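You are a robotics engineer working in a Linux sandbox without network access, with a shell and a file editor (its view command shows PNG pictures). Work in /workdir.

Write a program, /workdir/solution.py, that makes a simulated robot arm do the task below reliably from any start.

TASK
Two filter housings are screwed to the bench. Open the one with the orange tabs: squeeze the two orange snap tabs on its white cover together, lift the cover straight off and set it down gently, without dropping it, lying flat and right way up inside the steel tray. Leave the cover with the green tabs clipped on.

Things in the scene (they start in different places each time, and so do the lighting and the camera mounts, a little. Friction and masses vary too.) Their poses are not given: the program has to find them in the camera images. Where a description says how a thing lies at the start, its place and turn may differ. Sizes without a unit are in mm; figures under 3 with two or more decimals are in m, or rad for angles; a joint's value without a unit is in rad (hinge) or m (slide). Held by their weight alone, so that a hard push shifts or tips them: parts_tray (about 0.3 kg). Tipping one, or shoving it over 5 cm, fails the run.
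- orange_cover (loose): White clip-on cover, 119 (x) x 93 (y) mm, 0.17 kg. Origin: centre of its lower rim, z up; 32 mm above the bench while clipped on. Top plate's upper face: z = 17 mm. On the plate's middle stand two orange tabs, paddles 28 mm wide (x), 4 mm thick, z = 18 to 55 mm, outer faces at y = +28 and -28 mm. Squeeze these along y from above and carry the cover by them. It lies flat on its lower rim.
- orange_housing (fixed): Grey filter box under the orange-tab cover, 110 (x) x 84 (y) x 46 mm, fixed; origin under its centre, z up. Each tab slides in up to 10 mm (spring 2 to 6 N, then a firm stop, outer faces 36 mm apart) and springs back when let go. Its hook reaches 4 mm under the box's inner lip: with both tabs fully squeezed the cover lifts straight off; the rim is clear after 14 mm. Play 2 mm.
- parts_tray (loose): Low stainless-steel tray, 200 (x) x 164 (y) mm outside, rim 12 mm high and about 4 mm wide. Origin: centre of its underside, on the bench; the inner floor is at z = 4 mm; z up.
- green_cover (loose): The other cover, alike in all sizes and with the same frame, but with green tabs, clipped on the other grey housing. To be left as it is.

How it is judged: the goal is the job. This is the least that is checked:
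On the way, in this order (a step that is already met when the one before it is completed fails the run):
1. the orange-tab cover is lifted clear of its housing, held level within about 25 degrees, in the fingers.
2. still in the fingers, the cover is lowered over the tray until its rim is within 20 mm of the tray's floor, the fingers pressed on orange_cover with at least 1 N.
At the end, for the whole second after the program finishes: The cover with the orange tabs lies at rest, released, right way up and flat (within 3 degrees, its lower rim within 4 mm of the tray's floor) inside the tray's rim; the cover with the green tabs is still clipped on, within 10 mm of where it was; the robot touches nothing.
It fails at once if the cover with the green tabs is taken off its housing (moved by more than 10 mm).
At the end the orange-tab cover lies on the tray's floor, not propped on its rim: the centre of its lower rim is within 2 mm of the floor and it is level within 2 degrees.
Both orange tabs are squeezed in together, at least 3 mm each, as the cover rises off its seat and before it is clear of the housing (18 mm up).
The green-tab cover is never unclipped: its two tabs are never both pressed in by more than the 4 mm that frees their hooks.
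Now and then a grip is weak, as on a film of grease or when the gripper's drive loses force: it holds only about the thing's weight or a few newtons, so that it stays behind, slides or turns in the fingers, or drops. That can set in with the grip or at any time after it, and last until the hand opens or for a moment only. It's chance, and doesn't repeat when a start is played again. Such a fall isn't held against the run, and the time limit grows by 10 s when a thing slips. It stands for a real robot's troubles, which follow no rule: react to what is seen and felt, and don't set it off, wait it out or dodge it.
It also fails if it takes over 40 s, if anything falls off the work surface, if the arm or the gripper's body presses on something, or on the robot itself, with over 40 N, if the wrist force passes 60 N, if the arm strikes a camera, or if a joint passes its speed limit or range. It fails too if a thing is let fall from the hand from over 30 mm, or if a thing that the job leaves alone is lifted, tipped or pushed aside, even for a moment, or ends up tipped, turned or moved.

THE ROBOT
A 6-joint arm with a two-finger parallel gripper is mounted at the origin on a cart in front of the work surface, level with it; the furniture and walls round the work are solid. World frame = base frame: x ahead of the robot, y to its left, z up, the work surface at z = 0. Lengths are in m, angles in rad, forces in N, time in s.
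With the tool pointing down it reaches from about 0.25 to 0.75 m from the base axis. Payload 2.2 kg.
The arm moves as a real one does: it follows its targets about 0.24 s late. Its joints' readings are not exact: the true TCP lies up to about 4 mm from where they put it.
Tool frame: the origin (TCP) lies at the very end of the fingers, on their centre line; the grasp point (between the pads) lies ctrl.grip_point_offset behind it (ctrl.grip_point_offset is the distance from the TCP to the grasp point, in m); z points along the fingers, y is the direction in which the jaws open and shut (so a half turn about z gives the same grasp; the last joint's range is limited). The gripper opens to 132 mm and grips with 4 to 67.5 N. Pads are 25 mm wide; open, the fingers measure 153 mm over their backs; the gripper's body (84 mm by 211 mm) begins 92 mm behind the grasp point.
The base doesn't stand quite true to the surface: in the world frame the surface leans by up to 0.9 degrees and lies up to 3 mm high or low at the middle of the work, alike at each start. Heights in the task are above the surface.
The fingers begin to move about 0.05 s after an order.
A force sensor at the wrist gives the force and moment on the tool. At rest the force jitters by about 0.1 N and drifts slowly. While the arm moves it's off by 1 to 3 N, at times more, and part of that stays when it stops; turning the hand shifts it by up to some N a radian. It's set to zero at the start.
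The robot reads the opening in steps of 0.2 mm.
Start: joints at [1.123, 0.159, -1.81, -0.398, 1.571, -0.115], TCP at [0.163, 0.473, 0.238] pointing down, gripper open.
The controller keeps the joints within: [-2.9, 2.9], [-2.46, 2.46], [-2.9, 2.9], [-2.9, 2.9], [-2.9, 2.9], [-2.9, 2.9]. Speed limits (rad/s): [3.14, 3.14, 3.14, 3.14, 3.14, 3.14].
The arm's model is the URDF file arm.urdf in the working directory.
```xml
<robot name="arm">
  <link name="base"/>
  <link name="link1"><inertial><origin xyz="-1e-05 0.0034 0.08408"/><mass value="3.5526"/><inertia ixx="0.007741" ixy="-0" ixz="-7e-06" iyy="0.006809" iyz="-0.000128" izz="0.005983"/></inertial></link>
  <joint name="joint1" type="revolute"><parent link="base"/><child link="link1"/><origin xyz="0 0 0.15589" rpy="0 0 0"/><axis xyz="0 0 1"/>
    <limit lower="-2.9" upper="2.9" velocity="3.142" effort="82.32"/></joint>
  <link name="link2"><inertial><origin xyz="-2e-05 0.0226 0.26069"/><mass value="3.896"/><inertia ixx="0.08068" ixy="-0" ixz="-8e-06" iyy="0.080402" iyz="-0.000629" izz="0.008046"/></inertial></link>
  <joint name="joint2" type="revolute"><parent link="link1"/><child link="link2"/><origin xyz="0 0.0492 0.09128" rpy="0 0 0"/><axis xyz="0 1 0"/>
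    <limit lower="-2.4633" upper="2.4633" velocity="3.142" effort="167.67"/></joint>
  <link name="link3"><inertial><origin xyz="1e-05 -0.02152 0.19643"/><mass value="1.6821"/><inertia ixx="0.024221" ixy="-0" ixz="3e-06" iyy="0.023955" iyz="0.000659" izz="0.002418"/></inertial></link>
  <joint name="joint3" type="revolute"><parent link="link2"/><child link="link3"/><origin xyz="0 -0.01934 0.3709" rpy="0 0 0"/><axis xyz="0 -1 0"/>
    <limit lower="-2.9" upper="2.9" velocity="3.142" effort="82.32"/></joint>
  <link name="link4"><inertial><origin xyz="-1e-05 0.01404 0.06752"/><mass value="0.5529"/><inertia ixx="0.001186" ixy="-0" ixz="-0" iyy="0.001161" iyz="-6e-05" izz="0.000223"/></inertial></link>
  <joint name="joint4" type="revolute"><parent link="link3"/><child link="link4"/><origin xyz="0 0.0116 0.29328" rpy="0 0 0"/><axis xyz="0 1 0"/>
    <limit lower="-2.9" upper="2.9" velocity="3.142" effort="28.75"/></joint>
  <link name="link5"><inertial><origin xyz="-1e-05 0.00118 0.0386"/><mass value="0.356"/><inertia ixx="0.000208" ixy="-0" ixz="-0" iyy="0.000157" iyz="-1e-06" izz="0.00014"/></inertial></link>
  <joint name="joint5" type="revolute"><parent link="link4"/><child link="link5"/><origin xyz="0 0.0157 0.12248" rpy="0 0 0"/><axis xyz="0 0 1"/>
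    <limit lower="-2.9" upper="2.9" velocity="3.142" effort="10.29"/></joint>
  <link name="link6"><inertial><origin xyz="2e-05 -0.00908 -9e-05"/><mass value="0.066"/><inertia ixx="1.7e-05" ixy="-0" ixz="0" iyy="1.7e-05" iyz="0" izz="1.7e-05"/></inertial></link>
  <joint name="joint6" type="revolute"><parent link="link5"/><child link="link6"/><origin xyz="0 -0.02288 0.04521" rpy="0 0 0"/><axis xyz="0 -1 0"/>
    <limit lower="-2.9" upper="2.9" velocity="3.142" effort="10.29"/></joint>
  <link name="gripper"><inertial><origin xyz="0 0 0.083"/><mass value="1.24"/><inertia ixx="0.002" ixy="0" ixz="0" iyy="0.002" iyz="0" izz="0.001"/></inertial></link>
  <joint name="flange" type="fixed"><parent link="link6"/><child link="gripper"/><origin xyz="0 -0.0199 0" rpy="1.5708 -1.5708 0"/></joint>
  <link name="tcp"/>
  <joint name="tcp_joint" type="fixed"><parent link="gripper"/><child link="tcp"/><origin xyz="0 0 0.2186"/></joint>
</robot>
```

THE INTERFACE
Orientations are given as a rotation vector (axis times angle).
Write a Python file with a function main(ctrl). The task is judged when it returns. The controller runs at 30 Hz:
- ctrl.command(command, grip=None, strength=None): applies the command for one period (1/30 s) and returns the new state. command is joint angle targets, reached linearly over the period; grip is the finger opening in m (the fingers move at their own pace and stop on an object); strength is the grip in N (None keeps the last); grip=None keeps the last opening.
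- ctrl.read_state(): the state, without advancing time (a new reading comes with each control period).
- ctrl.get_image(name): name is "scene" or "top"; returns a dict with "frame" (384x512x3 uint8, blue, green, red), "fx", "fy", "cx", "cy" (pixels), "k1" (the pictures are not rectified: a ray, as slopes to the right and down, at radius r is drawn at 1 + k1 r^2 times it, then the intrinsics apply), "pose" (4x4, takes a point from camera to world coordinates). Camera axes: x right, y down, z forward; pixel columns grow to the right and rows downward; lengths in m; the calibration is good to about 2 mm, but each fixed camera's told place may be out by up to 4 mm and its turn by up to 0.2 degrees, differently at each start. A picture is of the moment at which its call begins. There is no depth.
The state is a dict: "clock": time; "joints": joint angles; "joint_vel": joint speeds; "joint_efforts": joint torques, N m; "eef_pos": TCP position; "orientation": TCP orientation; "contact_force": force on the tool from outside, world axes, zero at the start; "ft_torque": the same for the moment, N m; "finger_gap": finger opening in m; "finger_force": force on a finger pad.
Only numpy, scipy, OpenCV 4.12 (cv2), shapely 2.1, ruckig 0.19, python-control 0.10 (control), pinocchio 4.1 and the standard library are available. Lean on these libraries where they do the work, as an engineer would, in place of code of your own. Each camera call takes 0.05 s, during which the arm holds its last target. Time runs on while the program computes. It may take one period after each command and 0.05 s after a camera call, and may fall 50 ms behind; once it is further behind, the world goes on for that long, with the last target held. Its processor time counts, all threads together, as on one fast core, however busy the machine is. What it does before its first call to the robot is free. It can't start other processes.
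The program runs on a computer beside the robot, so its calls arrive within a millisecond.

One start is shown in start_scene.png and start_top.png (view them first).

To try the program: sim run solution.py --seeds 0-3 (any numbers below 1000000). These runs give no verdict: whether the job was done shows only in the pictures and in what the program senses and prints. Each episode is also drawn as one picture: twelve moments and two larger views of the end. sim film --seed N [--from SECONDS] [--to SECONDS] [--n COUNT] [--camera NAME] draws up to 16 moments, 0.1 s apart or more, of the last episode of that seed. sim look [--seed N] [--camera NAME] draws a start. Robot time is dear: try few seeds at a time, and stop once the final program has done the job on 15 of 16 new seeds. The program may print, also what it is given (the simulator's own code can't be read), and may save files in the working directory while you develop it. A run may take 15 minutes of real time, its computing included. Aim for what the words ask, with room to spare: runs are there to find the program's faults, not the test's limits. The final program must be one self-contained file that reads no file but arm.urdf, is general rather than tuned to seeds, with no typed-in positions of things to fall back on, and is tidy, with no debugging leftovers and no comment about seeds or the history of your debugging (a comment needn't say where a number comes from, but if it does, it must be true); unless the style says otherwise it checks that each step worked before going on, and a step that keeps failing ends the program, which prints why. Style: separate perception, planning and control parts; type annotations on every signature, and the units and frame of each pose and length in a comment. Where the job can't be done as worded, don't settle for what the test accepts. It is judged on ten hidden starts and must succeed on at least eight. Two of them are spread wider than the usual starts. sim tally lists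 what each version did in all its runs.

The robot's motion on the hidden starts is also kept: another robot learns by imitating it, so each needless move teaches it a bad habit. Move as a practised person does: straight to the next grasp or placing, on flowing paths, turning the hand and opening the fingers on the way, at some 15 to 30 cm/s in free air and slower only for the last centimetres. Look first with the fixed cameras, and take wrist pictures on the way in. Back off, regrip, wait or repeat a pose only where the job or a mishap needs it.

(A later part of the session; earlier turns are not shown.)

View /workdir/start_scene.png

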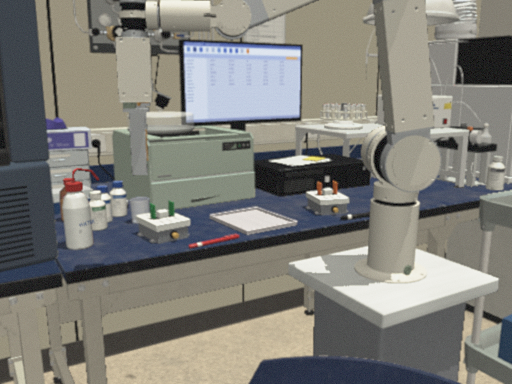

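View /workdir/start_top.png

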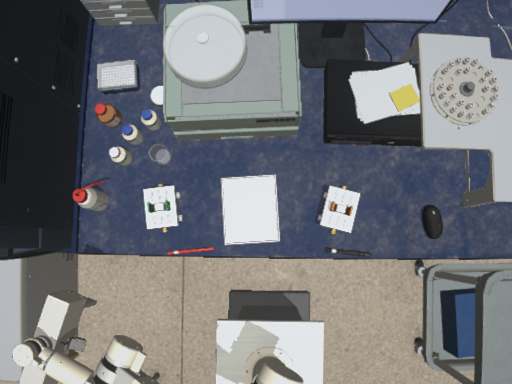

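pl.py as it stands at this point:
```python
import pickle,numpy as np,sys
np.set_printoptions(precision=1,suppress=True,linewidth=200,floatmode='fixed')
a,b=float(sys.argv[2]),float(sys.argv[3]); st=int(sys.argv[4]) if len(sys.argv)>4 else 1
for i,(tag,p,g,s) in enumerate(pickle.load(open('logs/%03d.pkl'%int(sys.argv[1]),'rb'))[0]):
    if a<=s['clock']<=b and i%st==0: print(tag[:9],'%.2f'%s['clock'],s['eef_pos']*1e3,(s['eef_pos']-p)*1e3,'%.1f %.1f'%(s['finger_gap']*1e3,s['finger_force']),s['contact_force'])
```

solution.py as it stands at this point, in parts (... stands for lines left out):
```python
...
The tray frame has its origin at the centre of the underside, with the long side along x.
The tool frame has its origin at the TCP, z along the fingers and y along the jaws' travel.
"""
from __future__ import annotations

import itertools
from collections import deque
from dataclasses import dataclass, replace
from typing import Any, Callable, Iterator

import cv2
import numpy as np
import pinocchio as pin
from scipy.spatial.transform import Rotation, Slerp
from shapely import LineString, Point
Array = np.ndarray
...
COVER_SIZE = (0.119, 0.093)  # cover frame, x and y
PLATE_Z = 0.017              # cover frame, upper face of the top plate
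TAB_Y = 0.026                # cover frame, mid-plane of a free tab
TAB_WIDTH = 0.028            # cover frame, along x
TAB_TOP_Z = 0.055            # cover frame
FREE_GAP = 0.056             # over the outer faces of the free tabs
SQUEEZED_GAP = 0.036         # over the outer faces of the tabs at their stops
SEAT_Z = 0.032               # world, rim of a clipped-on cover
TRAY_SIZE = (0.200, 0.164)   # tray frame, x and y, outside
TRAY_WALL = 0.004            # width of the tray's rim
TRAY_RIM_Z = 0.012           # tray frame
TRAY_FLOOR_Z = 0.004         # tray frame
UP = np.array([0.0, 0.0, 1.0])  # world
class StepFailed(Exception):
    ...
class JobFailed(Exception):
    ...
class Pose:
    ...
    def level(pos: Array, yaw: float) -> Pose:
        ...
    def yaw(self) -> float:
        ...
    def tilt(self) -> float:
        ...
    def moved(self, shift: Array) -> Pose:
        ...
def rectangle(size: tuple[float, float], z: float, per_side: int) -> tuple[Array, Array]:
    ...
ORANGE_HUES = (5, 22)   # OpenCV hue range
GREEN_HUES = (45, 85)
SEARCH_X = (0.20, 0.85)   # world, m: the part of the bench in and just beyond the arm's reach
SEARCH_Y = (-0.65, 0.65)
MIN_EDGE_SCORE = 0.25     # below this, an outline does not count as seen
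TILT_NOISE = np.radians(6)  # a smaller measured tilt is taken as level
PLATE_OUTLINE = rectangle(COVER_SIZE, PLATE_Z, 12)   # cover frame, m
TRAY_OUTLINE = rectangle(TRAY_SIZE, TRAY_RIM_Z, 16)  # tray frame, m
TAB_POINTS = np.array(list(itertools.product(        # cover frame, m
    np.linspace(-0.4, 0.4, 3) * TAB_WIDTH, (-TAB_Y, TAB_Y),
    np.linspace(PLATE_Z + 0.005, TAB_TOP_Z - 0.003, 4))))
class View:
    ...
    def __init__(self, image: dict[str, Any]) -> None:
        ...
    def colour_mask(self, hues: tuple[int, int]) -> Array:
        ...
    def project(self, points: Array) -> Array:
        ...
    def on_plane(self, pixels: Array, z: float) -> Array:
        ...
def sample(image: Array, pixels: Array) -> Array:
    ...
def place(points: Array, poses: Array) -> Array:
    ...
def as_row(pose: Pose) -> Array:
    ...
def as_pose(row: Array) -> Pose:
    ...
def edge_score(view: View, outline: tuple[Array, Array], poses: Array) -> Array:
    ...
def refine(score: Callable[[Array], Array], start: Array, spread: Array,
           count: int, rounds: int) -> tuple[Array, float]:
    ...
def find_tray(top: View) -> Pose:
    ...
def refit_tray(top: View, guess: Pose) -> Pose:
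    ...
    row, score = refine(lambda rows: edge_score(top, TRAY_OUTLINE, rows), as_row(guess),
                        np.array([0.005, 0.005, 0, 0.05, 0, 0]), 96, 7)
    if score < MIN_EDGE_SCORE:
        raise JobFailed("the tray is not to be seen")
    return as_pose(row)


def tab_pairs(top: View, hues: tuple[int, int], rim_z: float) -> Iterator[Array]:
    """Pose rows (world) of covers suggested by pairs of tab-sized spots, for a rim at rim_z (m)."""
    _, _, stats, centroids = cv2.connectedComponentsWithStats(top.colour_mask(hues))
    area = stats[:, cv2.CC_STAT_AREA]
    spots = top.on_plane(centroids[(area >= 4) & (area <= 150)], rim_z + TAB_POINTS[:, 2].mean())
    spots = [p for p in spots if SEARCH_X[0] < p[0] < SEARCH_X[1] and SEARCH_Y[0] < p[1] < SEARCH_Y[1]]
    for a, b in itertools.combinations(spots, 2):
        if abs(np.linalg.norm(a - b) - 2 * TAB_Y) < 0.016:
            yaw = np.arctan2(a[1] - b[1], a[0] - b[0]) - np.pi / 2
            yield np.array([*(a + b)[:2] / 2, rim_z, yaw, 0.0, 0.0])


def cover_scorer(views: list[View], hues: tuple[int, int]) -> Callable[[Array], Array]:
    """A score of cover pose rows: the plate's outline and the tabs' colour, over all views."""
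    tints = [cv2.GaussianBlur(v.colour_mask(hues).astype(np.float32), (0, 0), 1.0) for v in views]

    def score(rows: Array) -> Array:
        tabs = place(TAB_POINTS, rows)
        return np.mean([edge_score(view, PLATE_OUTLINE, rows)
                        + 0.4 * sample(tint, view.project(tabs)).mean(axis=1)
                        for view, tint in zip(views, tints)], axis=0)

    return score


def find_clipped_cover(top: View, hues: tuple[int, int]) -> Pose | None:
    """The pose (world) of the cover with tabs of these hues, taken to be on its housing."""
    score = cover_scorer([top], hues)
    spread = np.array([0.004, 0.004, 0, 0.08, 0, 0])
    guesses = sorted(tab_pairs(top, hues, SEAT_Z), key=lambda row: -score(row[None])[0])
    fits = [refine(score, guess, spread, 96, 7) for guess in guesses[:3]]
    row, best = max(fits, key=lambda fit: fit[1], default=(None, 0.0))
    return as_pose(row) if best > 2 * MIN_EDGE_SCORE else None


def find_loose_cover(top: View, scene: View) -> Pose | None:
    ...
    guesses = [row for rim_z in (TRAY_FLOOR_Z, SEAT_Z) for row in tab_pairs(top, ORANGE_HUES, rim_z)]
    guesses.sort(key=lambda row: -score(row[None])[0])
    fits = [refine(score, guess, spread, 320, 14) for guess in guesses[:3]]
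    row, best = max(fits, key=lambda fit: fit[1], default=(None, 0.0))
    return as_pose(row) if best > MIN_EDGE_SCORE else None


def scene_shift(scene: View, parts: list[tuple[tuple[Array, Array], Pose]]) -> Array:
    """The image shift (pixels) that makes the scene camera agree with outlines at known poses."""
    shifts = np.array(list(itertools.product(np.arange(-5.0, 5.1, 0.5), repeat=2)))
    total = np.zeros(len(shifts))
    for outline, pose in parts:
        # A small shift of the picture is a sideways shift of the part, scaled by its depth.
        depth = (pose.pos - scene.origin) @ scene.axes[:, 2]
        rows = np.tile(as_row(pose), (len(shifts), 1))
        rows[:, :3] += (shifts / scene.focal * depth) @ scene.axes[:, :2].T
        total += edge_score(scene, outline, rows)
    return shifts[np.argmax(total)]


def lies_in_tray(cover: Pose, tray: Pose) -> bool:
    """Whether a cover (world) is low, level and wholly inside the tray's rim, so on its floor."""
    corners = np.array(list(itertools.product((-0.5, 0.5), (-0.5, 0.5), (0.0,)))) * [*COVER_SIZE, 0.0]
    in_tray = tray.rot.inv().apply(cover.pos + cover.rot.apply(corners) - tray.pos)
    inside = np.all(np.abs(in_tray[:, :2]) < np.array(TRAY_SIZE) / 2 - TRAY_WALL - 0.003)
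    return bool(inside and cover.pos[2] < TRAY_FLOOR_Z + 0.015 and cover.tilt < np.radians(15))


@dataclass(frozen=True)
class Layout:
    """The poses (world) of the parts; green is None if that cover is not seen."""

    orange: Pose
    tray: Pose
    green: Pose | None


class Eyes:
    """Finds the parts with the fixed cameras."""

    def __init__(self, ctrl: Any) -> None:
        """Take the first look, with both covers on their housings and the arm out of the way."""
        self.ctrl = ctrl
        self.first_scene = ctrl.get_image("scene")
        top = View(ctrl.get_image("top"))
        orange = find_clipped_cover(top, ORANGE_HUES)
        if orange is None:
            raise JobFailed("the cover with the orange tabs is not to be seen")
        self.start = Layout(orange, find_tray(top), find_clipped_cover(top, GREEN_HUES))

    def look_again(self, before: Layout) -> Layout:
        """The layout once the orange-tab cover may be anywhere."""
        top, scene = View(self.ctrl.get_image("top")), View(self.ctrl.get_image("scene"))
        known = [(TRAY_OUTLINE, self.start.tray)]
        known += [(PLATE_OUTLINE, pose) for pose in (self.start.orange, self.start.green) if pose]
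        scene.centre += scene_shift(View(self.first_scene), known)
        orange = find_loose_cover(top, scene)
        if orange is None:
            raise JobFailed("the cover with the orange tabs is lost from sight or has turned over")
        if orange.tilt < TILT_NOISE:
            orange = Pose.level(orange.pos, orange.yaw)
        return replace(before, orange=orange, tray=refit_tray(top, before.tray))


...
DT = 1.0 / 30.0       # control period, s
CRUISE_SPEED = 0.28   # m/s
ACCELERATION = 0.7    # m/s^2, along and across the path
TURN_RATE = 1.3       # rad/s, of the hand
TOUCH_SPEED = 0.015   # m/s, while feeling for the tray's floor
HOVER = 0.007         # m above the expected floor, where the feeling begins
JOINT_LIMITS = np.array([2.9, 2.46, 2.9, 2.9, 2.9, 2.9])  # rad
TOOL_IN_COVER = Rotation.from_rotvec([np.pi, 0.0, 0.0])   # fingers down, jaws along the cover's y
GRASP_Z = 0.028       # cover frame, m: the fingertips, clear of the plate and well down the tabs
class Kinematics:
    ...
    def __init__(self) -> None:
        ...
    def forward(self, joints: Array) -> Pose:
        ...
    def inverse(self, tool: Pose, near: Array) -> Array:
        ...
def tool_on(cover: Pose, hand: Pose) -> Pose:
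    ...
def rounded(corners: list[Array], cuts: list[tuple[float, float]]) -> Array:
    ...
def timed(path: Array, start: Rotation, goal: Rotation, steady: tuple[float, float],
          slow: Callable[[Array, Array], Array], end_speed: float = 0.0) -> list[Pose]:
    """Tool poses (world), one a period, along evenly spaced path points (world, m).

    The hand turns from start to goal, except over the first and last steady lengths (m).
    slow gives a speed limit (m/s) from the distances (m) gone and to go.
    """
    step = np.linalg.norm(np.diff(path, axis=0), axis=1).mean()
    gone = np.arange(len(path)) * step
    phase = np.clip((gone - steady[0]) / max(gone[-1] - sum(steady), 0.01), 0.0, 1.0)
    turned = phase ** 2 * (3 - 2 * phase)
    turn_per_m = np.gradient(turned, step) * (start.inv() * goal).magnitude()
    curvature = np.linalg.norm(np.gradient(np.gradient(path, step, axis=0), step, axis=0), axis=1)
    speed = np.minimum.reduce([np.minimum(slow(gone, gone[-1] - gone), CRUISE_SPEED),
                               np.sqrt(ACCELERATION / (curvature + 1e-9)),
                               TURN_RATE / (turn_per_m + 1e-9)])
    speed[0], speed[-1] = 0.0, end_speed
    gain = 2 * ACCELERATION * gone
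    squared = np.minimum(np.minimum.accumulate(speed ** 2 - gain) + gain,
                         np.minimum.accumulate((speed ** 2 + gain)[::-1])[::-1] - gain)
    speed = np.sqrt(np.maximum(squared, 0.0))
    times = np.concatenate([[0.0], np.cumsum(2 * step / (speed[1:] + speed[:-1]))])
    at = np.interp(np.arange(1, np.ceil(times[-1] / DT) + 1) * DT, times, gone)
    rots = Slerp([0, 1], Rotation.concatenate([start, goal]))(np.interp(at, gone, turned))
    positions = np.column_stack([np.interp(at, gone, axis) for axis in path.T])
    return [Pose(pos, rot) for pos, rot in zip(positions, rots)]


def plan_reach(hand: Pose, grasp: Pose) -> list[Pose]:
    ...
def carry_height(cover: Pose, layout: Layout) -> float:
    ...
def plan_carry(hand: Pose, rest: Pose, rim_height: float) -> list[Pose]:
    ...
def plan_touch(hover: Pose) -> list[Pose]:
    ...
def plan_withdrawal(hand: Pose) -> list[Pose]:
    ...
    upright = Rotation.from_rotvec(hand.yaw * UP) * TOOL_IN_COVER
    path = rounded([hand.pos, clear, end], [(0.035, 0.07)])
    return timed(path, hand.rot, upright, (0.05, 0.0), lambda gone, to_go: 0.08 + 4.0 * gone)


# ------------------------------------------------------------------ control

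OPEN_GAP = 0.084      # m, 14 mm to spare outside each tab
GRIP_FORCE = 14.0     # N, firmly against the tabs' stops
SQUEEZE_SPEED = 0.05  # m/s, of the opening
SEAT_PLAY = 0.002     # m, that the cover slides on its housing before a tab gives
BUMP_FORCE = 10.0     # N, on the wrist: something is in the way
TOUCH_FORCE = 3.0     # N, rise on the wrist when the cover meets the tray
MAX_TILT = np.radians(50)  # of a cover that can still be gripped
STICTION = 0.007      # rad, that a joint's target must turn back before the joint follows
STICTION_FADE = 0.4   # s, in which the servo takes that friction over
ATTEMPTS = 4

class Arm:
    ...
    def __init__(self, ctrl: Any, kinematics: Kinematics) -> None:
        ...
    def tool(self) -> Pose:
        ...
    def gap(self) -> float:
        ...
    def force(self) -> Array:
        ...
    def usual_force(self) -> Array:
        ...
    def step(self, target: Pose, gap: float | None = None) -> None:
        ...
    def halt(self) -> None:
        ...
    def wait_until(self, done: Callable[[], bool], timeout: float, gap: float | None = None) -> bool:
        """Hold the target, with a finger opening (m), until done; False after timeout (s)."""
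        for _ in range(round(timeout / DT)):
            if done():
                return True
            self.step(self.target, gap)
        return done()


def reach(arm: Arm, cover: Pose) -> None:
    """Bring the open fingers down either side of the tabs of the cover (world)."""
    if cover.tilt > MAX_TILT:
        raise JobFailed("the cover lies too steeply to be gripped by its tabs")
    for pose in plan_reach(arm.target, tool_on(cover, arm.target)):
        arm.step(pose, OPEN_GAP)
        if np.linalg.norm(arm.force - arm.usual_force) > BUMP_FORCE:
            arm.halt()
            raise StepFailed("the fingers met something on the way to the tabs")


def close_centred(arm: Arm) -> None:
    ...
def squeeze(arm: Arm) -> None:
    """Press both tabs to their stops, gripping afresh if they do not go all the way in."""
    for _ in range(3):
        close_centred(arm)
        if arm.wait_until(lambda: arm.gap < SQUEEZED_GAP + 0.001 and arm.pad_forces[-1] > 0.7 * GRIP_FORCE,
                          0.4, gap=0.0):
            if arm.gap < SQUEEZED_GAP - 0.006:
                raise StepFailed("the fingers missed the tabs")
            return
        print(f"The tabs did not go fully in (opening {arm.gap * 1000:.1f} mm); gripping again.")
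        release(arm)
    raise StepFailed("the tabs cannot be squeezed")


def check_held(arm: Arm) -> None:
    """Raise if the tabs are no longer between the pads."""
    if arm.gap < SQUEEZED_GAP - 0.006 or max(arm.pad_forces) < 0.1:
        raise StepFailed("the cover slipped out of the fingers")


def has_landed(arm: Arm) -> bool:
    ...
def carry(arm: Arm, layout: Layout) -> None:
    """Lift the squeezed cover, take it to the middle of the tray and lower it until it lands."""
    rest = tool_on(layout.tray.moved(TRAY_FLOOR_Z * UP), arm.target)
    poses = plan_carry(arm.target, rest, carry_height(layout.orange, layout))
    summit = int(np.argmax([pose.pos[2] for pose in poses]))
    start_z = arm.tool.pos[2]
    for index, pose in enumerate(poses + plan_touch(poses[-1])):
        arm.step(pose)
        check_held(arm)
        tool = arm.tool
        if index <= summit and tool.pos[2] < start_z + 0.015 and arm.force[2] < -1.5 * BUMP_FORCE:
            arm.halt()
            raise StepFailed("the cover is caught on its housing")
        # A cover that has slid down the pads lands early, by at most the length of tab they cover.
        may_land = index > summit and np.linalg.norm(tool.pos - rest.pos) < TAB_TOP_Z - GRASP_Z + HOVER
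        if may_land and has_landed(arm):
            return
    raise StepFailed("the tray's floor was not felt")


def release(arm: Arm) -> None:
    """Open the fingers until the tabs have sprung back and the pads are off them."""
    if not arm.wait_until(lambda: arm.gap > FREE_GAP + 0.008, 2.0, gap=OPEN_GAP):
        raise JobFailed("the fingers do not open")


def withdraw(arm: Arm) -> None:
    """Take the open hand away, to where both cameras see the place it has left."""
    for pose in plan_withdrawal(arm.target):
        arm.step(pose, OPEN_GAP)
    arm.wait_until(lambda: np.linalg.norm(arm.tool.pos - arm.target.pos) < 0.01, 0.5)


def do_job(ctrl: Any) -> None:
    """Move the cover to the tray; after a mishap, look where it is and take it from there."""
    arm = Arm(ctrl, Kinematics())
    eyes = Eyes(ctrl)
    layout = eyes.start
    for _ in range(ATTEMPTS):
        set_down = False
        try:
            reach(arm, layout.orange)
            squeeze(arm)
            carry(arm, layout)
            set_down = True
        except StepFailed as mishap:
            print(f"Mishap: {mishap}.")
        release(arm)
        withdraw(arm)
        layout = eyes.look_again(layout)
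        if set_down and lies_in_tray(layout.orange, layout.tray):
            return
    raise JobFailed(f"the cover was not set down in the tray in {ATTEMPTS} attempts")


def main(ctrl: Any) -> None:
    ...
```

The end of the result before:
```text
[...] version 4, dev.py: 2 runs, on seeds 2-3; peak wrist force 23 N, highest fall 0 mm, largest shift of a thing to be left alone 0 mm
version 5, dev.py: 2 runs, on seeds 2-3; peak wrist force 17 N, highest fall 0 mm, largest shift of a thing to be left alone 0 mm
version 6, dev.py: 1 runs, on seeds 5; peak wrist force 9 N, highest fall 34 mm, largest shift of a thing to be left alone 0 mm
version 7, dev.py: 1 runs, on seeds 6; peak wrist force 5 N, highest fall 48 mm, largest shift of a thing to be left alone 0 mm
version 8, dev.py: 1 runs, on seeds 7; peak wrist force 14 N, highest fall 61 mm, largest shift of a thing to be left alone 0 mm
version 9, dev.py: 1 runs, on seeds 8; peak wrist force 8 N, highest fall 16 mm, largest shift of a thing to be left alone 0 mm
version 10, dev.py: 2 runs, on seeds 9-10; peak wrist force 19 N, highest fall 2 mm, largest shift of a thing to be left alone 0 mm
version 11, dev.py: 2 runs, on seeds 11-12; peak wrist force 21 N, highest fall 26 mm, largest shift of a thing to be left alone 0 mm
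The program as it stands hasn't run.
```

```bash
cd /workdir; cat > vl.py <<'E'
import pickle,sys
from solution import *
rows=[]
for k in sys.argv[1:]:
    I=pickle.load(open(f'logs/{k}.pkl','rb'))[1]
    for i,(n,x) in enumerate(I):
        if n!='layout': continue
        r=[]
        for nn,im in I[i-2:i]:
            v=View(im); c=v.project(x[0][:3]+[0,0,.02]).astype(int)
            o=c-[45,35]; f=cv2.resize(im['frame'][o[1]:o[1]+70,o[0]:o[0]+90],None,fx=5,fy=5,interpolation=cv2.INTER_CUBIC); r.append(f.copy())
            for q in v.project(place(np.vstack([PLATE_OUTLINE[0],TAB_POINTS]),x[0][None]))[0]: cv2.circle(f,tuple(np.round((q-o)*5+2).astype(int).tolist()),1,(255,0,255),-1)
            r.append(f)
        rows.append(np.hstack(r))
cv2.imwrite('m.png',np.vstack(rows[:5]))
E
python vl.py 51412 65380; python pl.py 51412 8.1 10.3 2; python pl.py 65380 9.7 10.3; python pl.py 14181 2.9 4 2
```

View /workdir/m.png

View /workdir/pics/film_33_11.png

```text
reach 8.15 [457.4 179.4  63.2] [-7.7 -8.9 16.0] 84.0 0.0 [ 1.0  0.2 -0.3]
reach 8.22 [459.3 181.8  57.9] [-6.4 -7.2 12.3] 84.0 0.0 [ 0.1 -0.5  0.6]
close_cen 8.28 [460.8 183.9  53.6] [-4.8 -5.1  8.0] 84.0 0.0 [ 0.6 -1.1  0.1]
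close_cen 8.35 [462.4 185.7  50.5] [-3.3 -3.3  4.9] 82.4 0.0 [ 0.1 -0.4 -0.5]
close_cen 8.42 [463.6 187.0  48.4] [-2.0 -2.0  2.9] 79.6 0.0 [ 0.1 -0.4  0.0]
close_cen 8.48 [464.4 187.8  47.2] [-1.2 -1.2  1.7] 76.3 0.0 [ 0.5  0.1 -0.3]
close_cen 8.55 [464.9 188.4  46.6] [-0.7 -0.7  1.1] 73.0 0.2 [-0.0 -0.2  0.3]
close_cen 8.62 [465.3 188.7  46.4] [-0.3 -0.3  0.9] 69.7 0.3 [-0.2  0.1  1.1]
close_cen 8.68 [465.6 188.9  46.3] [-0.1 -0.1  0.7] 66.4 0.3 [-0.0  0.2  1.0]
close_cen 8.75 [465.7 189.0  46.1] [ 0.0 -0.0  0.6] 63.0 0.4 [-0.3  0.1  1.0]
close_cen 8.82 [465.7 188.8  45.8] [ 0.0 -0.2  0.2] 59.7 1.1 [-1.3 -3.1  0.4]
close_cen 8.88 [465.7 188.9  45.8] [1.2 3.0 2.1] 56.5 3.9 [0.5 0.4 2.3]
close_cen 8.95 [465.9 189.4  46.2] [1.3 3.6 2.5] 54.4 5.2 [1.8 1.3 2.9]
close_cen 9.02 [466.1 190.0  46.5] [1.5 4.1 2.9] 52.2 6.8 [3.1 2.2 4.0]
close_cen 9.08 [466.2 190.4  46.8] [1.7 4.5 3.2] 50.3 9.0 [4.3 6.5 5.0]
close_cen 9.15 [466.3 190.8  47.2] [1.8 5.0 3.5] 48.3 10.5 [5.5 9.0 5.5]
close_cen 9.22 [466.5 191.3  47.6] [1.9 5.4 3.9] 46.3 11.8 [ 6.5 11.0  6.2]
close_cen 9.28 [466.6 191.7  48.0] [2.0 5.8 4.3] 44.3 13.2 [ 7.4 13.8  6.5]
close_cen 9.35 [466.7 192.0  48.3] [2.1 6.1 4.7] 42.8 13.9 [ 6.5 14.9  7.5]
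close_cen 9.42 [466.7 192.0  48.4] [2.1 6.1 4.8] 42.6 14.0 [ 6.2 14.5  7.8]
close_cen 9.48 [466.7 192.0  48.4] [2.2 6.1 4.8] 42.5 14.0 [ 6.0 14.5  7.7]
close_cen 9.55 [466.7 192.0  48.4] [2.2 6.1 4.8] 42.5 14.0 [ 6.0 14.7  7.6]
squeeze.w 9.62 [466.7 192.0  48.4] [2.2 6.1 4.8] 42.5 14.0 [ 6.0 14.5  7.6]
squeeze.w 9.68 [466.7 192.0  48.4] [2.2 6.1 4.8] 42.5 14.0 [ 6.0 14.5  7.6]
squeeze.w 9.75 [466.7 192.0  48.4] [2.2 6.1 4.8] 42.5 14.0 [ 6.0 14.7  7.6]
squeeze.w 9.82 [466.7 192.0  48.4] [2.2 6.1 4.8] 42.5 14.0 [ 6.0 14.6  7.7]
squeeze.w 9.88 [466.7 192.0  48.4] [2.2 6.1 4.8] 42.5 14.0 [ 6.0 14.7  7.6]
squeeze.w 9.95 [466.7 192.0  48.5] [2.2 6.1 4.8] 42.5 14.0 [ 6.0 14.6  7.6]
release.w 10.02 [466.7 192.0  48.4] [2.2 6.1 4.8] 42.5 14.0 [ 6.0 14.6  7.6]
release.w 10.08 [466.7 190.4  47.4] [2.1 4.5 3.7] 48.7 5.1 [-1.2  2.2  1.2]
release.w 10.15 [466.3 188.6  46.0] [1.8 2.8 2.3] 64.2 0.5 [ 0.6 -1.1  1.1]
close_cen 10.22 [465.6 188.2  45.1] [1.1 2.3 1.4] 77.4 0.4 [ 0.5 -1.4  0.6]
close_cen 10.28 [465.4 187.7  44.8] [0.8 1.9 1.1] 69.4 0.2 [ 0.6 -0.0  1.2]
reach 9.71 [572.9 -95.9  86.9] [-7.3 -2.4 32.2] 84.0 0.0 [-0.0  0.2 -0.5]
reach 9.74 [574.0 -95.9  81.7] [-6.1 -2.4 30.5] 84.0 0.0 [ 0.5  0.4 -0.2]
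reach 9.78 [575.3 -96.0  77.0] [-4.9 -2.5 29.0] 84.0 0.0 [ 0.2  0.7 -1.0]
reach 9.81 [576.5 -96.1  72.7] [-3.6 -2.6 27.7] 84.0 0.0 [ 0.3  0.9 -0.9]
reach 9.84 [577.8 -96.3  68.7] [-2.4 -2.8 26.4] 84.0 0.0 [-0.2  1.0 -0.1]
reach 9.88 [578.9 -96.5  65.1] [-1.2 -3.1 25.3] 84.0 0.0 [-0.3 -0.1 -0.0]
reach 9.91 [579.9 -96.7  61.7] [-0.2 -3.3 24.2] 84.0 0.0 [0.1 0.1 0.5]
reach 9.94 [580.5 -96.8  58.2] [ 0.3 -3.4 22.8] 84.0 0.0 [-0.4  0.3  0.6]
reach 9.97 [580.7 -96.8  54.7] [ 0.6 -3.3 21.3] 84.0 0.0 [-0.0  0.3  0.2]
reach 10.01 [580.6 -96.5  51.2] [ 0.5 -3.0 19.3] 84.0 0.0 [-0.2  0.2  0.4]
reach 10.04 [580.4 -96.2  47.8] [ 0.2 -2.7 16.5] 84.0 0.0 [-0.0 -0.5 -0.1]
reach 10.07 [580.5 -96.1  45.1] [ 0.4 -2.6 14.1] 84.0 11.2 [-5.3  2.6 18.9]
halt 10.11 [581.6 -95.2  43.2] [ 1.0  0.9 -1.9] 84.0 0.5 [ 1.8  6.2 -0.4]
withdraw 10.14 [581.4 -95.0  41.0] [ 0.9  1.1 -4.7] 84.0 0.3 [1.3 1.0 2.0]
withdraw 10.18 [580.6 -94.7  38.9] [ 0.0  1.4 -7.8] 84.0 1.2 [ 0.7  2.0 -0.6]
withdraw 10.21 [580.3 -94.5  38.5] [ -0.2   1.6 -10.1] 84.0 1.2 [1.3 2.3 0.2]
withdraw 10.24 [580.3 -94.5  38.5] [ -0.2   1.5 -12.8] 84.0 1.2 [ 1.7  2.3 -0.2]
withdraw 10.28 [580.1 -94.5  38.7] [ -0.4   1.6 -16.1] 84.0 1.4 [ 3.7  1.8 -2.1]
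close_cen 2.93 [486.0 356.3  60.4] [ 0.0 -0.2  0.4] 64.6 0.0 [ 0.3 -0.0  0.1]
close_cen 3.00 [486.0 356.3  60.3] [ 0.0 -0.3  0.3] 61.3 0.2 [-0.2  0.4  0.2]
close_cen 3.07 [486.0 356.2  60.2] [ 0.0 -0.4  0.2] 58.0 1.2 [-0.9 -1.7  2.5]
close_cen 3.13 [486.0 356.2  60.2] [0.8 2.5 0.2] 54.9 1.5 [-0.9 -2.6  3.0]
close_cen 3.20 [485.9 356.1  60.0] [0.8 2.4 0.0] 52.5 2.8 [ 0.4 -0.9  4.1]
close_cen 3.27 [485.9 355.8  59.8] [ 0.7  2.1 -0.2] 50.5 3.3 [-0.4 -0.4  6.4]
close_cen 3.33 [485.8 355.4  59.5] [ 0.7  1.7 -0.5] 48.5 3.6 [-0.4  0.0  6.8]
close_cen 3.40 [485.8 355.1  59.4] [ 0.6  1.4 -0.6] 46.5 4.0 [-0.4  0.2  7.7]
close_cen 3.47 [485.8 355.0  59.3] [ 0.6  1.4 -0.7] 44.5 4.4 [-0.7  0.4  8.4]
close_cen 3.53 [485.8 355.0  59.3] [ 0.6  1.3 -0.7] 42.5 4.8 [-0.9  0.4  9.0]
close_cen 3.60 [485.8 355.0  59.3] [ 0.6  1.3 -0.7] 40.4 5.2 [-1.0  0.5  9.3]
close_cen 3.67 [485.8 355.0  59.3] [ 0.6  1.3 -0.7] 38.4 5.6 [-1.1  0.4  9.6]
close_cen 3.73 [485.8 354.9  59.3] [ 0.6  1.2 -0.7] 36.6 8.4 [-3.4 -3.4 13.0]
carry 3.80 [485.8 354.5  59.3] [ 0.6  0.8 -1.2] 35.3 14.0 [-5.7 -4.5 16.6]
carry 3.87 [485.8 354.5  59.3] [ 0.6  0.8 -3.1] 35.3 14.1 [-4.8 -3.4 14.2]
carry 3.93 [485.8 354.5  59.4] [ 0.6  0.8 -6.0] 35.3 14.0 [-4.4 -3.2 13.7]
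carry 4.00 [485.6 354.4  59.5] [ 0.4  0.7 -9.5] 35.1 14.0 [1.8 1.1 2.9]
```

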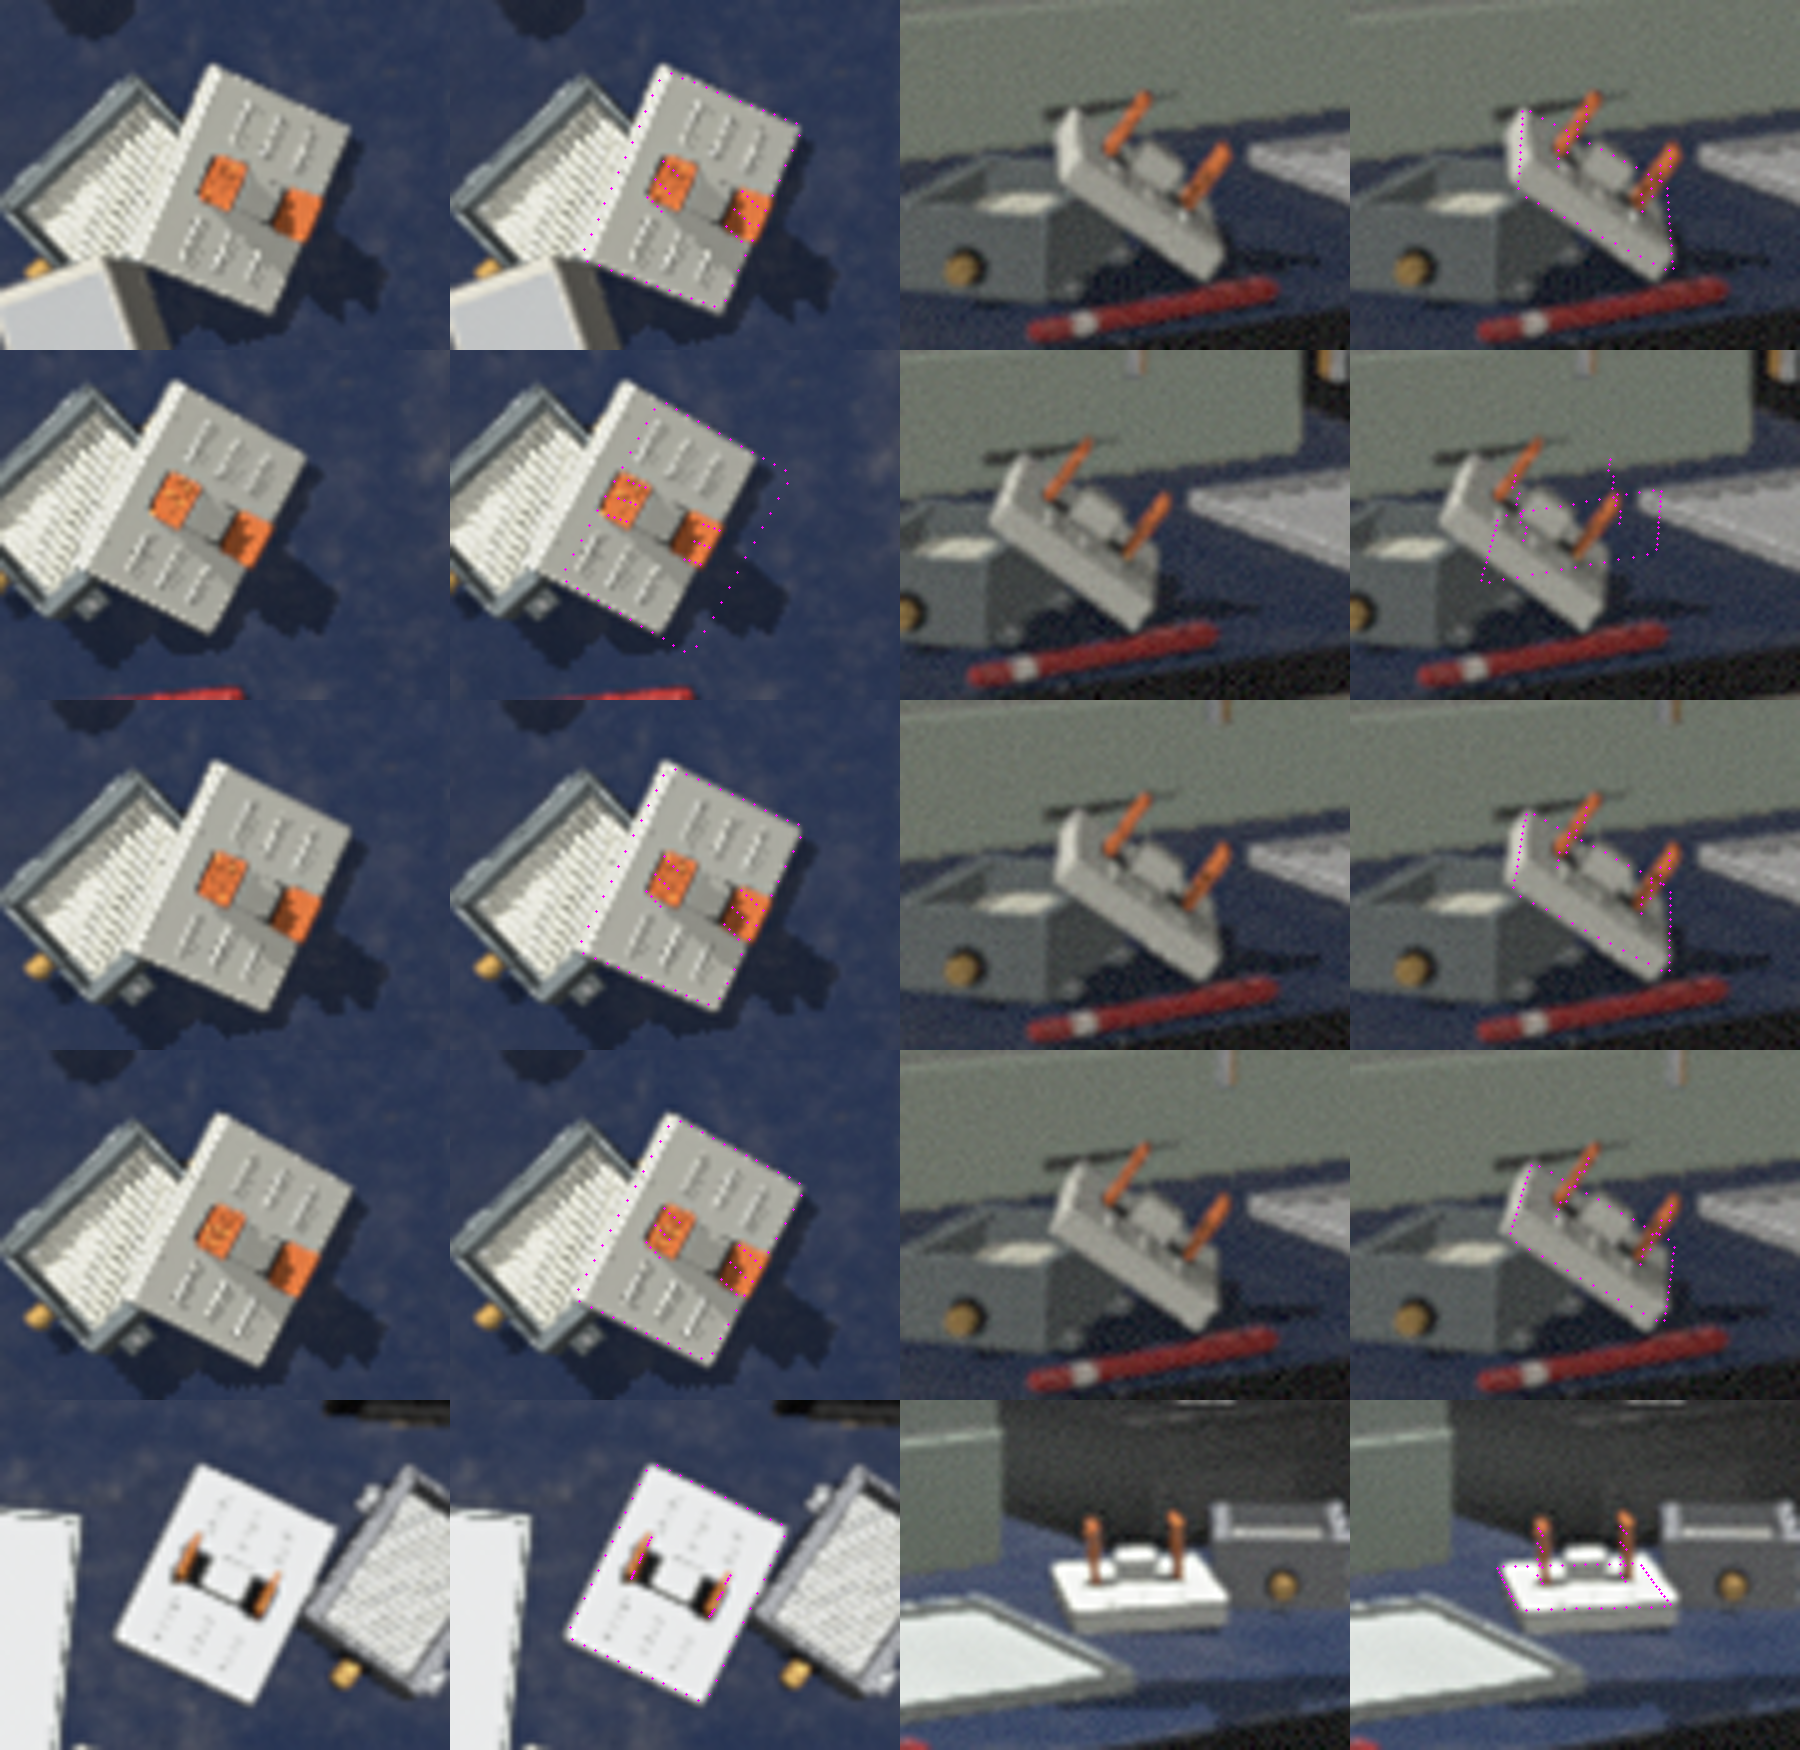

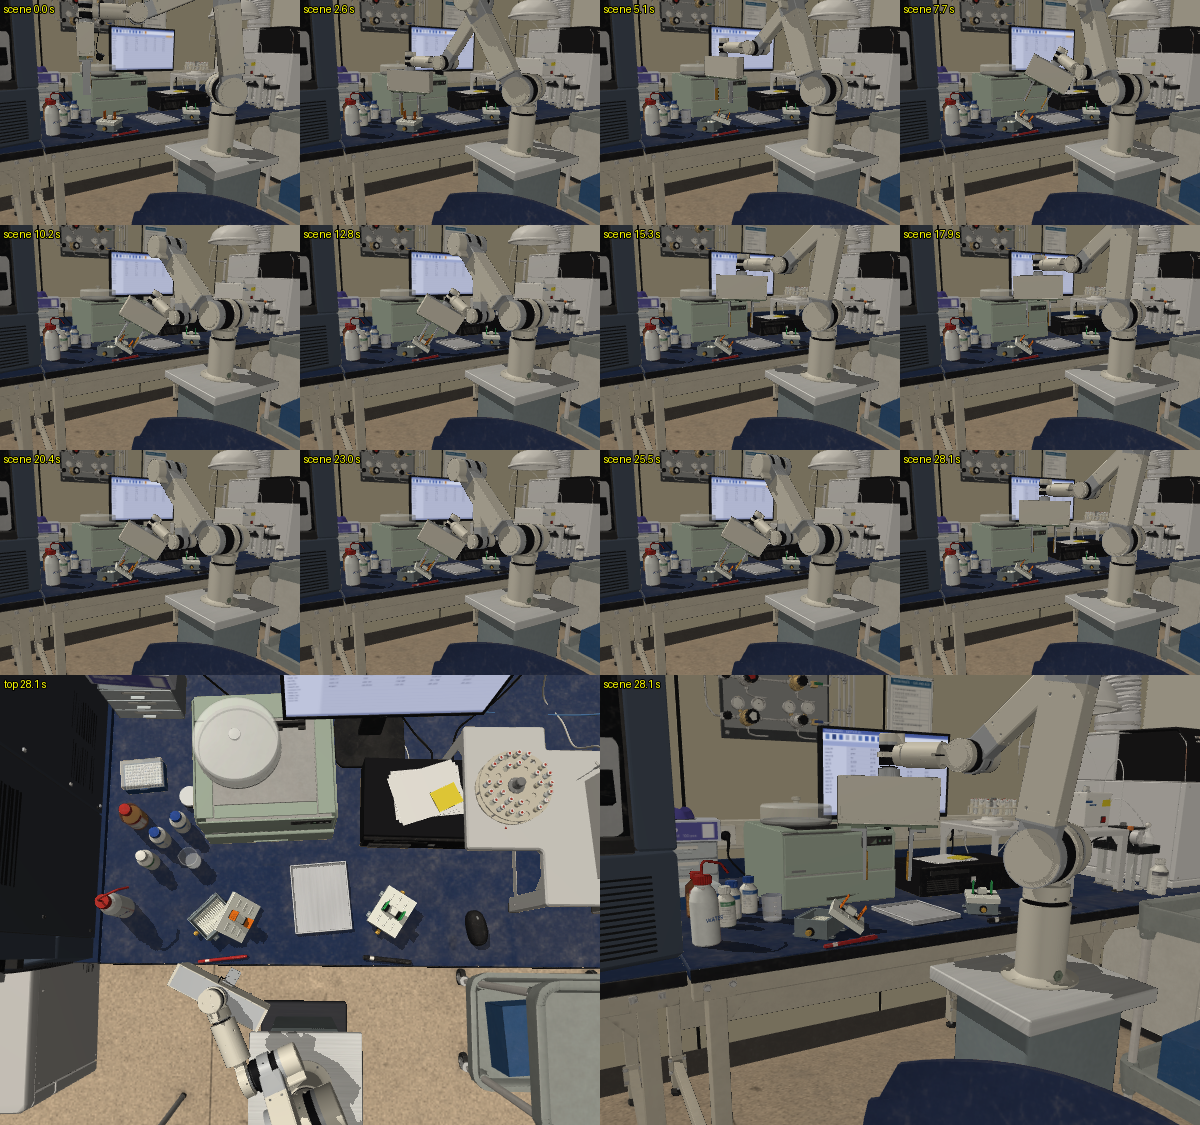

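```bash
cd /workdir; python - <<'E'
s=open('solution.py').read()
def between(a,b,new):
    global s
    i=s.index(a); j=s.index(b,i); s=s[:i]+new+s[j:]
def rep(a,b):
    global s
    assert s.count(a)==1,a; s=s.replace(a,b)
between('def tab_pairs(','def cover_scorer(','''def tab_pairs(top: View, hues: tuple[int, int], rim_z: float,
              tilts: list[tuple[float, float]]) -> Iterator[Array]:
    """Pose rows (world) of covers suggested by pairs of tab-sized spots.

    Each pair gives a row for every (pitch, roll) in tilts (rad), with the rim near rim_z (m).
    """
    middle = TAB_POINTS.mean(axis=0)  # cover frame, m
    _, _, stats, centroids = cv2.connectedComponentsWithStats(top.colour_mask(hues))
    area = stats[:, cv2.CC_STAT_AREA]
    spots = [p for p in top.on_plane(centroids[(area >= 4) & (area <= 200)], rim_z + middle[2])
             if SEARCH_X[0] < p[0] < SEARCH_X[1] and SEARCH_Y[0] < p[1] < SEARCH_Y[1]]
    for a, b in itertools.combinations(spots, 2):
        if abs(np.linalg.norm(a - b) - 2 * TAB_Y) < 0.02:
            for tilt in tilts:
                angles = [np.arctan2(a[1] - b[1], a[0] - b[0]) - np.pi / 2, *tilt]
                yield np.array([*(a + b) / 2 - Rotation.from_euler("ZYX", angles).apply(middle), *angles])


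''')
between('def find_clipped_cover(','def scene_shift(','''def best_of(rows: list[Array], score: Callable[[Array], Array], count: int) -> list[Array]:
    """The count pose rows that score highest."""
    return [rows[i] for i in np.argsort(-score(np.array(rows)))[:count]] if rows else []


def find_clipped_cover(top: View, hues: tuple[int, int]) -> Pose | None:
    """The pose (world) of the cover with tabs of these hues, taken to be on its housing."""
    score = cover_scorer([top], hues)
    spread = np.array([0.004, 0.004, 0, 0.08, 0, 0])
    guesses = best_of(list(tab_pairs(top, hues, SEAT_Z, [(0.0, 0.0)])), score, 3)
    fits = [refine(score, guess, spread, 96, 7) for guess in guesses]
    row, best = max(fits, key=lambda fit: fit[1], default=(None, 0.0))
    return as_pose(row) if best > 2 * MIN_EDGE_SCORE else None


def find_loose_cover(top: View, scene: View) -> Pose | None:
    """The pose (world) of the orange-tab cover at any height and tilt, from both cameras."""
    score = cover_scorer([top, scene], ORANGE_HUES)
    spread = np.array([0.004, 0.004, 0.005, 0.08, 0.1, 0.1])
    tilts = list(itertools.product(np.radians(np.arange(-45, 46, 15)), repeat=2))
    guesses = [row for rim_z in np.arange(0.0, 0.055, 0.008)
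               for row in tab_pairs(top, ORANGE_HUES, rim_z, tilts)]
    rough = [refine(score, guess, spread, 96, 5)[0] for guess in best_of(guesses, score, 6)]
    fits = [refine(score, row, 0.6 * spread, 200, 10) for row in best_of(rough, score, 2)]
    row, best = max(fits, key=lambda fit: fit[1], default=(None, 0.0))
    return as_pose(row) if best > MIN_EDGE_SCORE else None


''')
rep('''    """The poses (world) of the parts; green is None if that cover is not seen."""

    orange: Pose
    tray: Pose
    green: Pose | None
''','''    """The poses (world) of the parts."""

    orange: Pose
    tray: Pose
    green: Pose | None  # None if that cover is not seen
    seated: bool        # whether the orange-tab cover sits on its housing, rather than lying loose
''')
rep('find_clipped_cover(top, GREEN_HUES))','find_clipped_cover(top, GREEN_HUES), True)')
rep('''        return replace(before, orange=orange, tray=refit_tray(top, before.tray))
''','''        seated = np.linalg.norm((orange.pos - self.start.orange.pos)[:2]) < 0.008
        return Layout(orange, refit_tray(top, before.tray), before.green, bool(seated))
''')
rep('import dataclass, replace','import dataclass')
rep('''    turn_per_m = np.gradient(turned, step) * (start.inv() * goal).magnitude()
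''','''    # Tilting the hand swings the whole wrist about the TCP, so it is done more slowly than turning.
    turn = np.linalg.norm((goal * start.inv()).as_rotvec() * [2.2, 2.2, 1.0])
    turn_per_m = np.gradient(turned, step) * turn
''')
rep('''OPEN_GAP = 0.084      # m, 14 mm to spare outside each tab
''','''OPEN_GAP = 0.084      # m, 14 mm to spare outside each tab
NARROW_GAP = 0.076    # m, for a loose cover, which may lie close beside its housing
''')
between('def reach(','def check_held(','''def opening(layout: Layout) -> float:
    """The finger opening (m) with which to come round the tabs."""
    return OPEN_GAP if layout.seated else NARROW_GAP


def reach(arm: Arm, layout: Layout) -> None:
    """Bring the open fingers down either side of the orange tabs."""
    if layout.orange.tilt > MAX_TILT:
        raise JobFailed("the cover lies too steeply to be gripped by its tabs")
    for pose in plan_reach(arm.target, tool_on(layout.orange, arm.target)):
        arm.step(pose, opening(layout))
        if np.linalg.norm(arm.force - arm.usual_force) > BUMP_FORCE:
            arm.halt()
            raise StepFailed("the fingers met something on the way to the tabs")


def close_centred(arm: Arm, seated: bool) -> None:
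    """Close the fingers on the tabs, with the hand giving way so that it ends up between them."""
    jaw_axis = arm.target.rot.apply([0.0, 1.0, 0.0])  # world
    goal, gap, speed = arm.target.pos, arm.gap, SQUEEZE_SPEED
    unloaded = None  # world, N: the wrist's reading before a pad pressed
    while gap > SQUEEZED_GAP - 0.003:
        gap -= speed * DT
        rest = goal - arm.target.pos
        arm.step(arm.target.moved(rest * min(1.0, 0.003 / (np.linalg.norm(rest) + 1e-9))), gap)
        if unloaded is not None:
            load = arm.force - unloaded
            goal = goal + (load - np.clip(load, -2.0, 2.0)) * YIELD_RATE * DT
        elif arm.pad_forces[-1] > 0.8:
            unloaded = arm.usual_force
            push = (arm.force - unloaded) @ jaw_axis
            if seated and abs(push) > 1.0:
                # One pad has pushed the cover to the end of its play, and its tab pushes back.
                off_centre = max(arm.gap - FREE_GAP, 0.0) / 2 + SEAT_PLAY
                goal = goal + np.sign(push) * off_centre * jaw_axis
                speed *= 0.6  # so that the hand is centred before a tab meets its stop


def squeeze(arm: Arm, layout: Layout) -> None:
    """Press both tabs in, gripping afresh if the grip is not firm or the hooks are not free."""
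    widest = SQUEEZED_GAP + 0.002 if layout.seated else FREE_GAP - 0.008  # m
    for _ in range(3):
        close_centred(arm, layout.seated)
        firm = arm.wait_until(lambda: arm.gap < widest and arm.pad_forces[-1] > 0.7 * GRIP_FORCE,
                              0.4, gap=0.0)
        if arm.gap < EMPTY_GAP:
            raise StepFailed("the fingers missed the tabs")
        if firm:
            return
        print(f"Mishap: a poor grip ({arm.gap * 1000:.1f} mm, {arm.pad_forces[-1]:.1f} N).")
        release(arm, layout)
    raise StepFailed("the tabs cannot be squeezed")


''')
rep('if arm.gap < SQUEEZED_GAP - 0.006 or','if arm.gap < EMPTY_GAP or')
rep('''GRIP_FORCE = 14.0''','''EMPTY_GAP = 0.030     # m, below which the tabs cannot both be between the pads
GRIP_FORCE = 14.0''')
rep('''BUMP_FORCE =''','''YIELD_RATE = 0.001    # m/s per N, at which the hand gives way while it squeezes
BUMP_FORCE =''')
rep('def release(arm: Arm)','def release(arm: Arm, layout: Layout)')
rep('2.0, gap=OPEN_GAP)','2.0, gap=opening(layout))')
rep('arm.step(pose, OPEN_GAP)','arm.step(pose)')
rep('''reach(arm, layout.orange)
            squeeze(arm)''','''reach(arm, layout)
            squeeze(arm, layout)''')
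rep('''        release(arm)
        withdraw''','''        release(arm, layout)
        withdraw''')
rep('''    if not arm.wait_until(lambda: arm.gap > FREE_GAP + 0.008, 2.0, gap=opening(layout)):''','''    arm.step(arm.target, opening(layout))
    if not arm.wait_until(lambda: arm.gap > FREE_GAP + 0.008, 2.0):''')
rep('''            if done():
                return True
            self.step(self.target, gap)
        return done()''','''            self.step(self.target, gap)
            if done():
                return True
        return False''')
rep('''    arm.step(arm.target, opening(layout))
    if not arm.wait_until(lambda: arm.gap > FREE_GAP + 0.008, 2.0):''','''    if not arm.wait_until(lambda: arm.gap > FREE_GAP + 0.008, 2.0, gap=opening(layout)):''')
open('solution.py','w').write(s)
E
cat > tl.py <<'E'
import pickle,glob,time
from solution import *
cv2.setNumThreads(1)
np.set_printoptions(precision=3,suppress=True,linewidth=200)
class C:
    def __init__(s,I): s.I=[x for n,x in I if n!='layout']
    def get_image(s,n): return s.I.pop(0)
for f in sorted(glob.glob('logs/*.pkl')):
    L,I=pickle.load(open(f,'rb')); c=C(I); e=Eyes(c); l=e.start
    r=[x for x in L if x[0]=='reach']; g=l.orange.pos
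    dev=max(np.linalg.norm((x[3]['eef_pos']-g)[:2]) for x in itertools.takewhile(lambda x:x[0]=='reach',L) if x[3]['eef_pos'][2]<0.095)
    print(f,'dev at tab top %.1f'%(dev*1e3))
    for old in [x for n,x in I if n=='layout']:
        t=time.process_time(); l=e.look_again(l); print('   %.2f'%(time.process_time()-t),as_row(l.orange),old[0],l.seated,lies_in_tray(l.orange,l.tray))
E
python tl.py
```

```text
logs/000.pkl dev at tab top 2.1
   0.35 [0.46  0.035 0.005 0.051 0.    0.   ] [0.46  0.035 0.005 0.051 0.    0.   ] False True
logs/14181.pkl dev at tab top 0.4
   0.39 [ 0.486  0.358  0.043 -0.267  0.     0.   ] [ 0.486  0.359  0.043 -0.268  0.     0.   ] True False
   0.34 [ 0.486 -0.044  0.005 -0.113  0.     0.   ] [ 0.486 -0.044  0.005 -0.112  0.     0.   ] False True
logs/23473.pkl dev at tab top 2.0
   0.26 [0.46  0.035 0.005 0.051 0.    0.   ] [0.46  0.035 0.005 0.052 0.    0.   ] False True
logs/29252.pkl dev at tab top 3.0
   0.36 [ 0.551  0.014  0.004 -0.031  0.     0.   ] [ 0.551  0.014  0.004 -0.031  0.     0.   ] False True
logs/44873.pkl dev at tab top 0.5
   0.40 [ 0.543 -0.217  0.042 -2.506  0.     0.   ] [ 0.543 -0.217  0.042 -2.507  0.     0.   ] True False
   0.31 [ 0.491  0.045  0.004 -0.06   0.     0.   ] [ 0.491  0.045  0.004 -0.06   0.     0.   ] False True
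logs/5116.pkl dev at tab top 1.5
   0.39 [ 0.447  0.27   0.043 -0.019  0.     0.   ] [ 0.447  0.27   0.043 -0.018  0.     0.   ] True False
   0.35 [ 0.515 -0.004  0.004 -3.136  0.     0.   ] [ 0.515 -0.004  0.004 -3.136  0.     0.   ] False True
logs/51412.pkl dev at tab top 1.9
   0.35 [ 0.475  0.2    0.021 -0.424 -0.155  0.517] [ 0.475  0.2    0.021 -0.424 -0.155  0.517] False False
   0.35 [ 0.471  0.202  0.021 -0.524 -0.104  0.545] [ 0.454  0.174  0.021 -0.496 -0.048 -0.2  ] False False
   0.35 [ 0.474  0.201  0.021 -0.463 -0.141  0.523] [ 0.474  0.201  0.021 -0.463 -0.137  0.515] False False
   0.33 [ 0.472  0.201  0.021 -0.508 -0.112  0.531] [ 0.472  0.201  0.021 -0.506 -0.11   0.527] False False
logs/52970.pkl dev at tab top 0.8
   0.35 [ 0.545 -0.273  0.001 -0.353  0.     0.   ] [ 0.545 -0.273  0.001 -0.353  0.     0.   ] False False
   0.34 [ 0.509  0.086  0.003 -3.096  0.     0.   ] [ 0.509  0.086  0.003 -3.096  0.     0.   ] False True
logs/56520.pkl dev at tab top 1.0
   0.34 [0.488 0.018 0.008 0.024 0.    0.   ] [0.488 0.018 0.008 0.024 0.    0.   ] False False
   0.34 [ 0.471 -0.022  0.005  0.096  0.     0.   ] [ 0.471 -0.022  0.005  0.097  0.     0.   ] False True
logs/57526.pkl dev at tab top 0.7
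   0.34 [ 0.498 -0.111  0.004 -0.307  0.     0.   ] [ 0.498 -0.111  0.004 -0.306  0.     0.   ] False False
   0.34 [0.503 0.029 0.004 0.039 0.    0.   ] [0.503 0.029 0.004 0.04  0.    0.   ] False True
logs/59923.pkl dev at tab top 1.2
   0.23 [ 0.549  0.015  0.004 -0.025  0.     0.   ] [ 0.549  0.015  0.004 -0.026  0.     0.   ] False True
logs/65380.pkl dev at tab top 0.3
   0.25 [ 0.58  -0.093  0.003 -0.428  0.     0.   ] [ 0.58  -0.093  0.003 -0.427  0.     0.   ] False False
   0.25 [ 0.58  -0.093  0.003 -0.427  0.     0.   ] [ 0.58  -0.093  0.003 -0.426  0.     0.   ] False False
   0.23 [ 0.529  0.089  0.004 -0.107  0.     0.   ] [ 0.529  0.089  0.004 -0.107  0.     0.   ] False True
logs/6650.pkl dev at tab top 0.7
   0.25 [0.459 0.035 0.005 0.056 0.    0.   ] [0.459 0.035 0.005 0.054 0.    0.   ] False True
```

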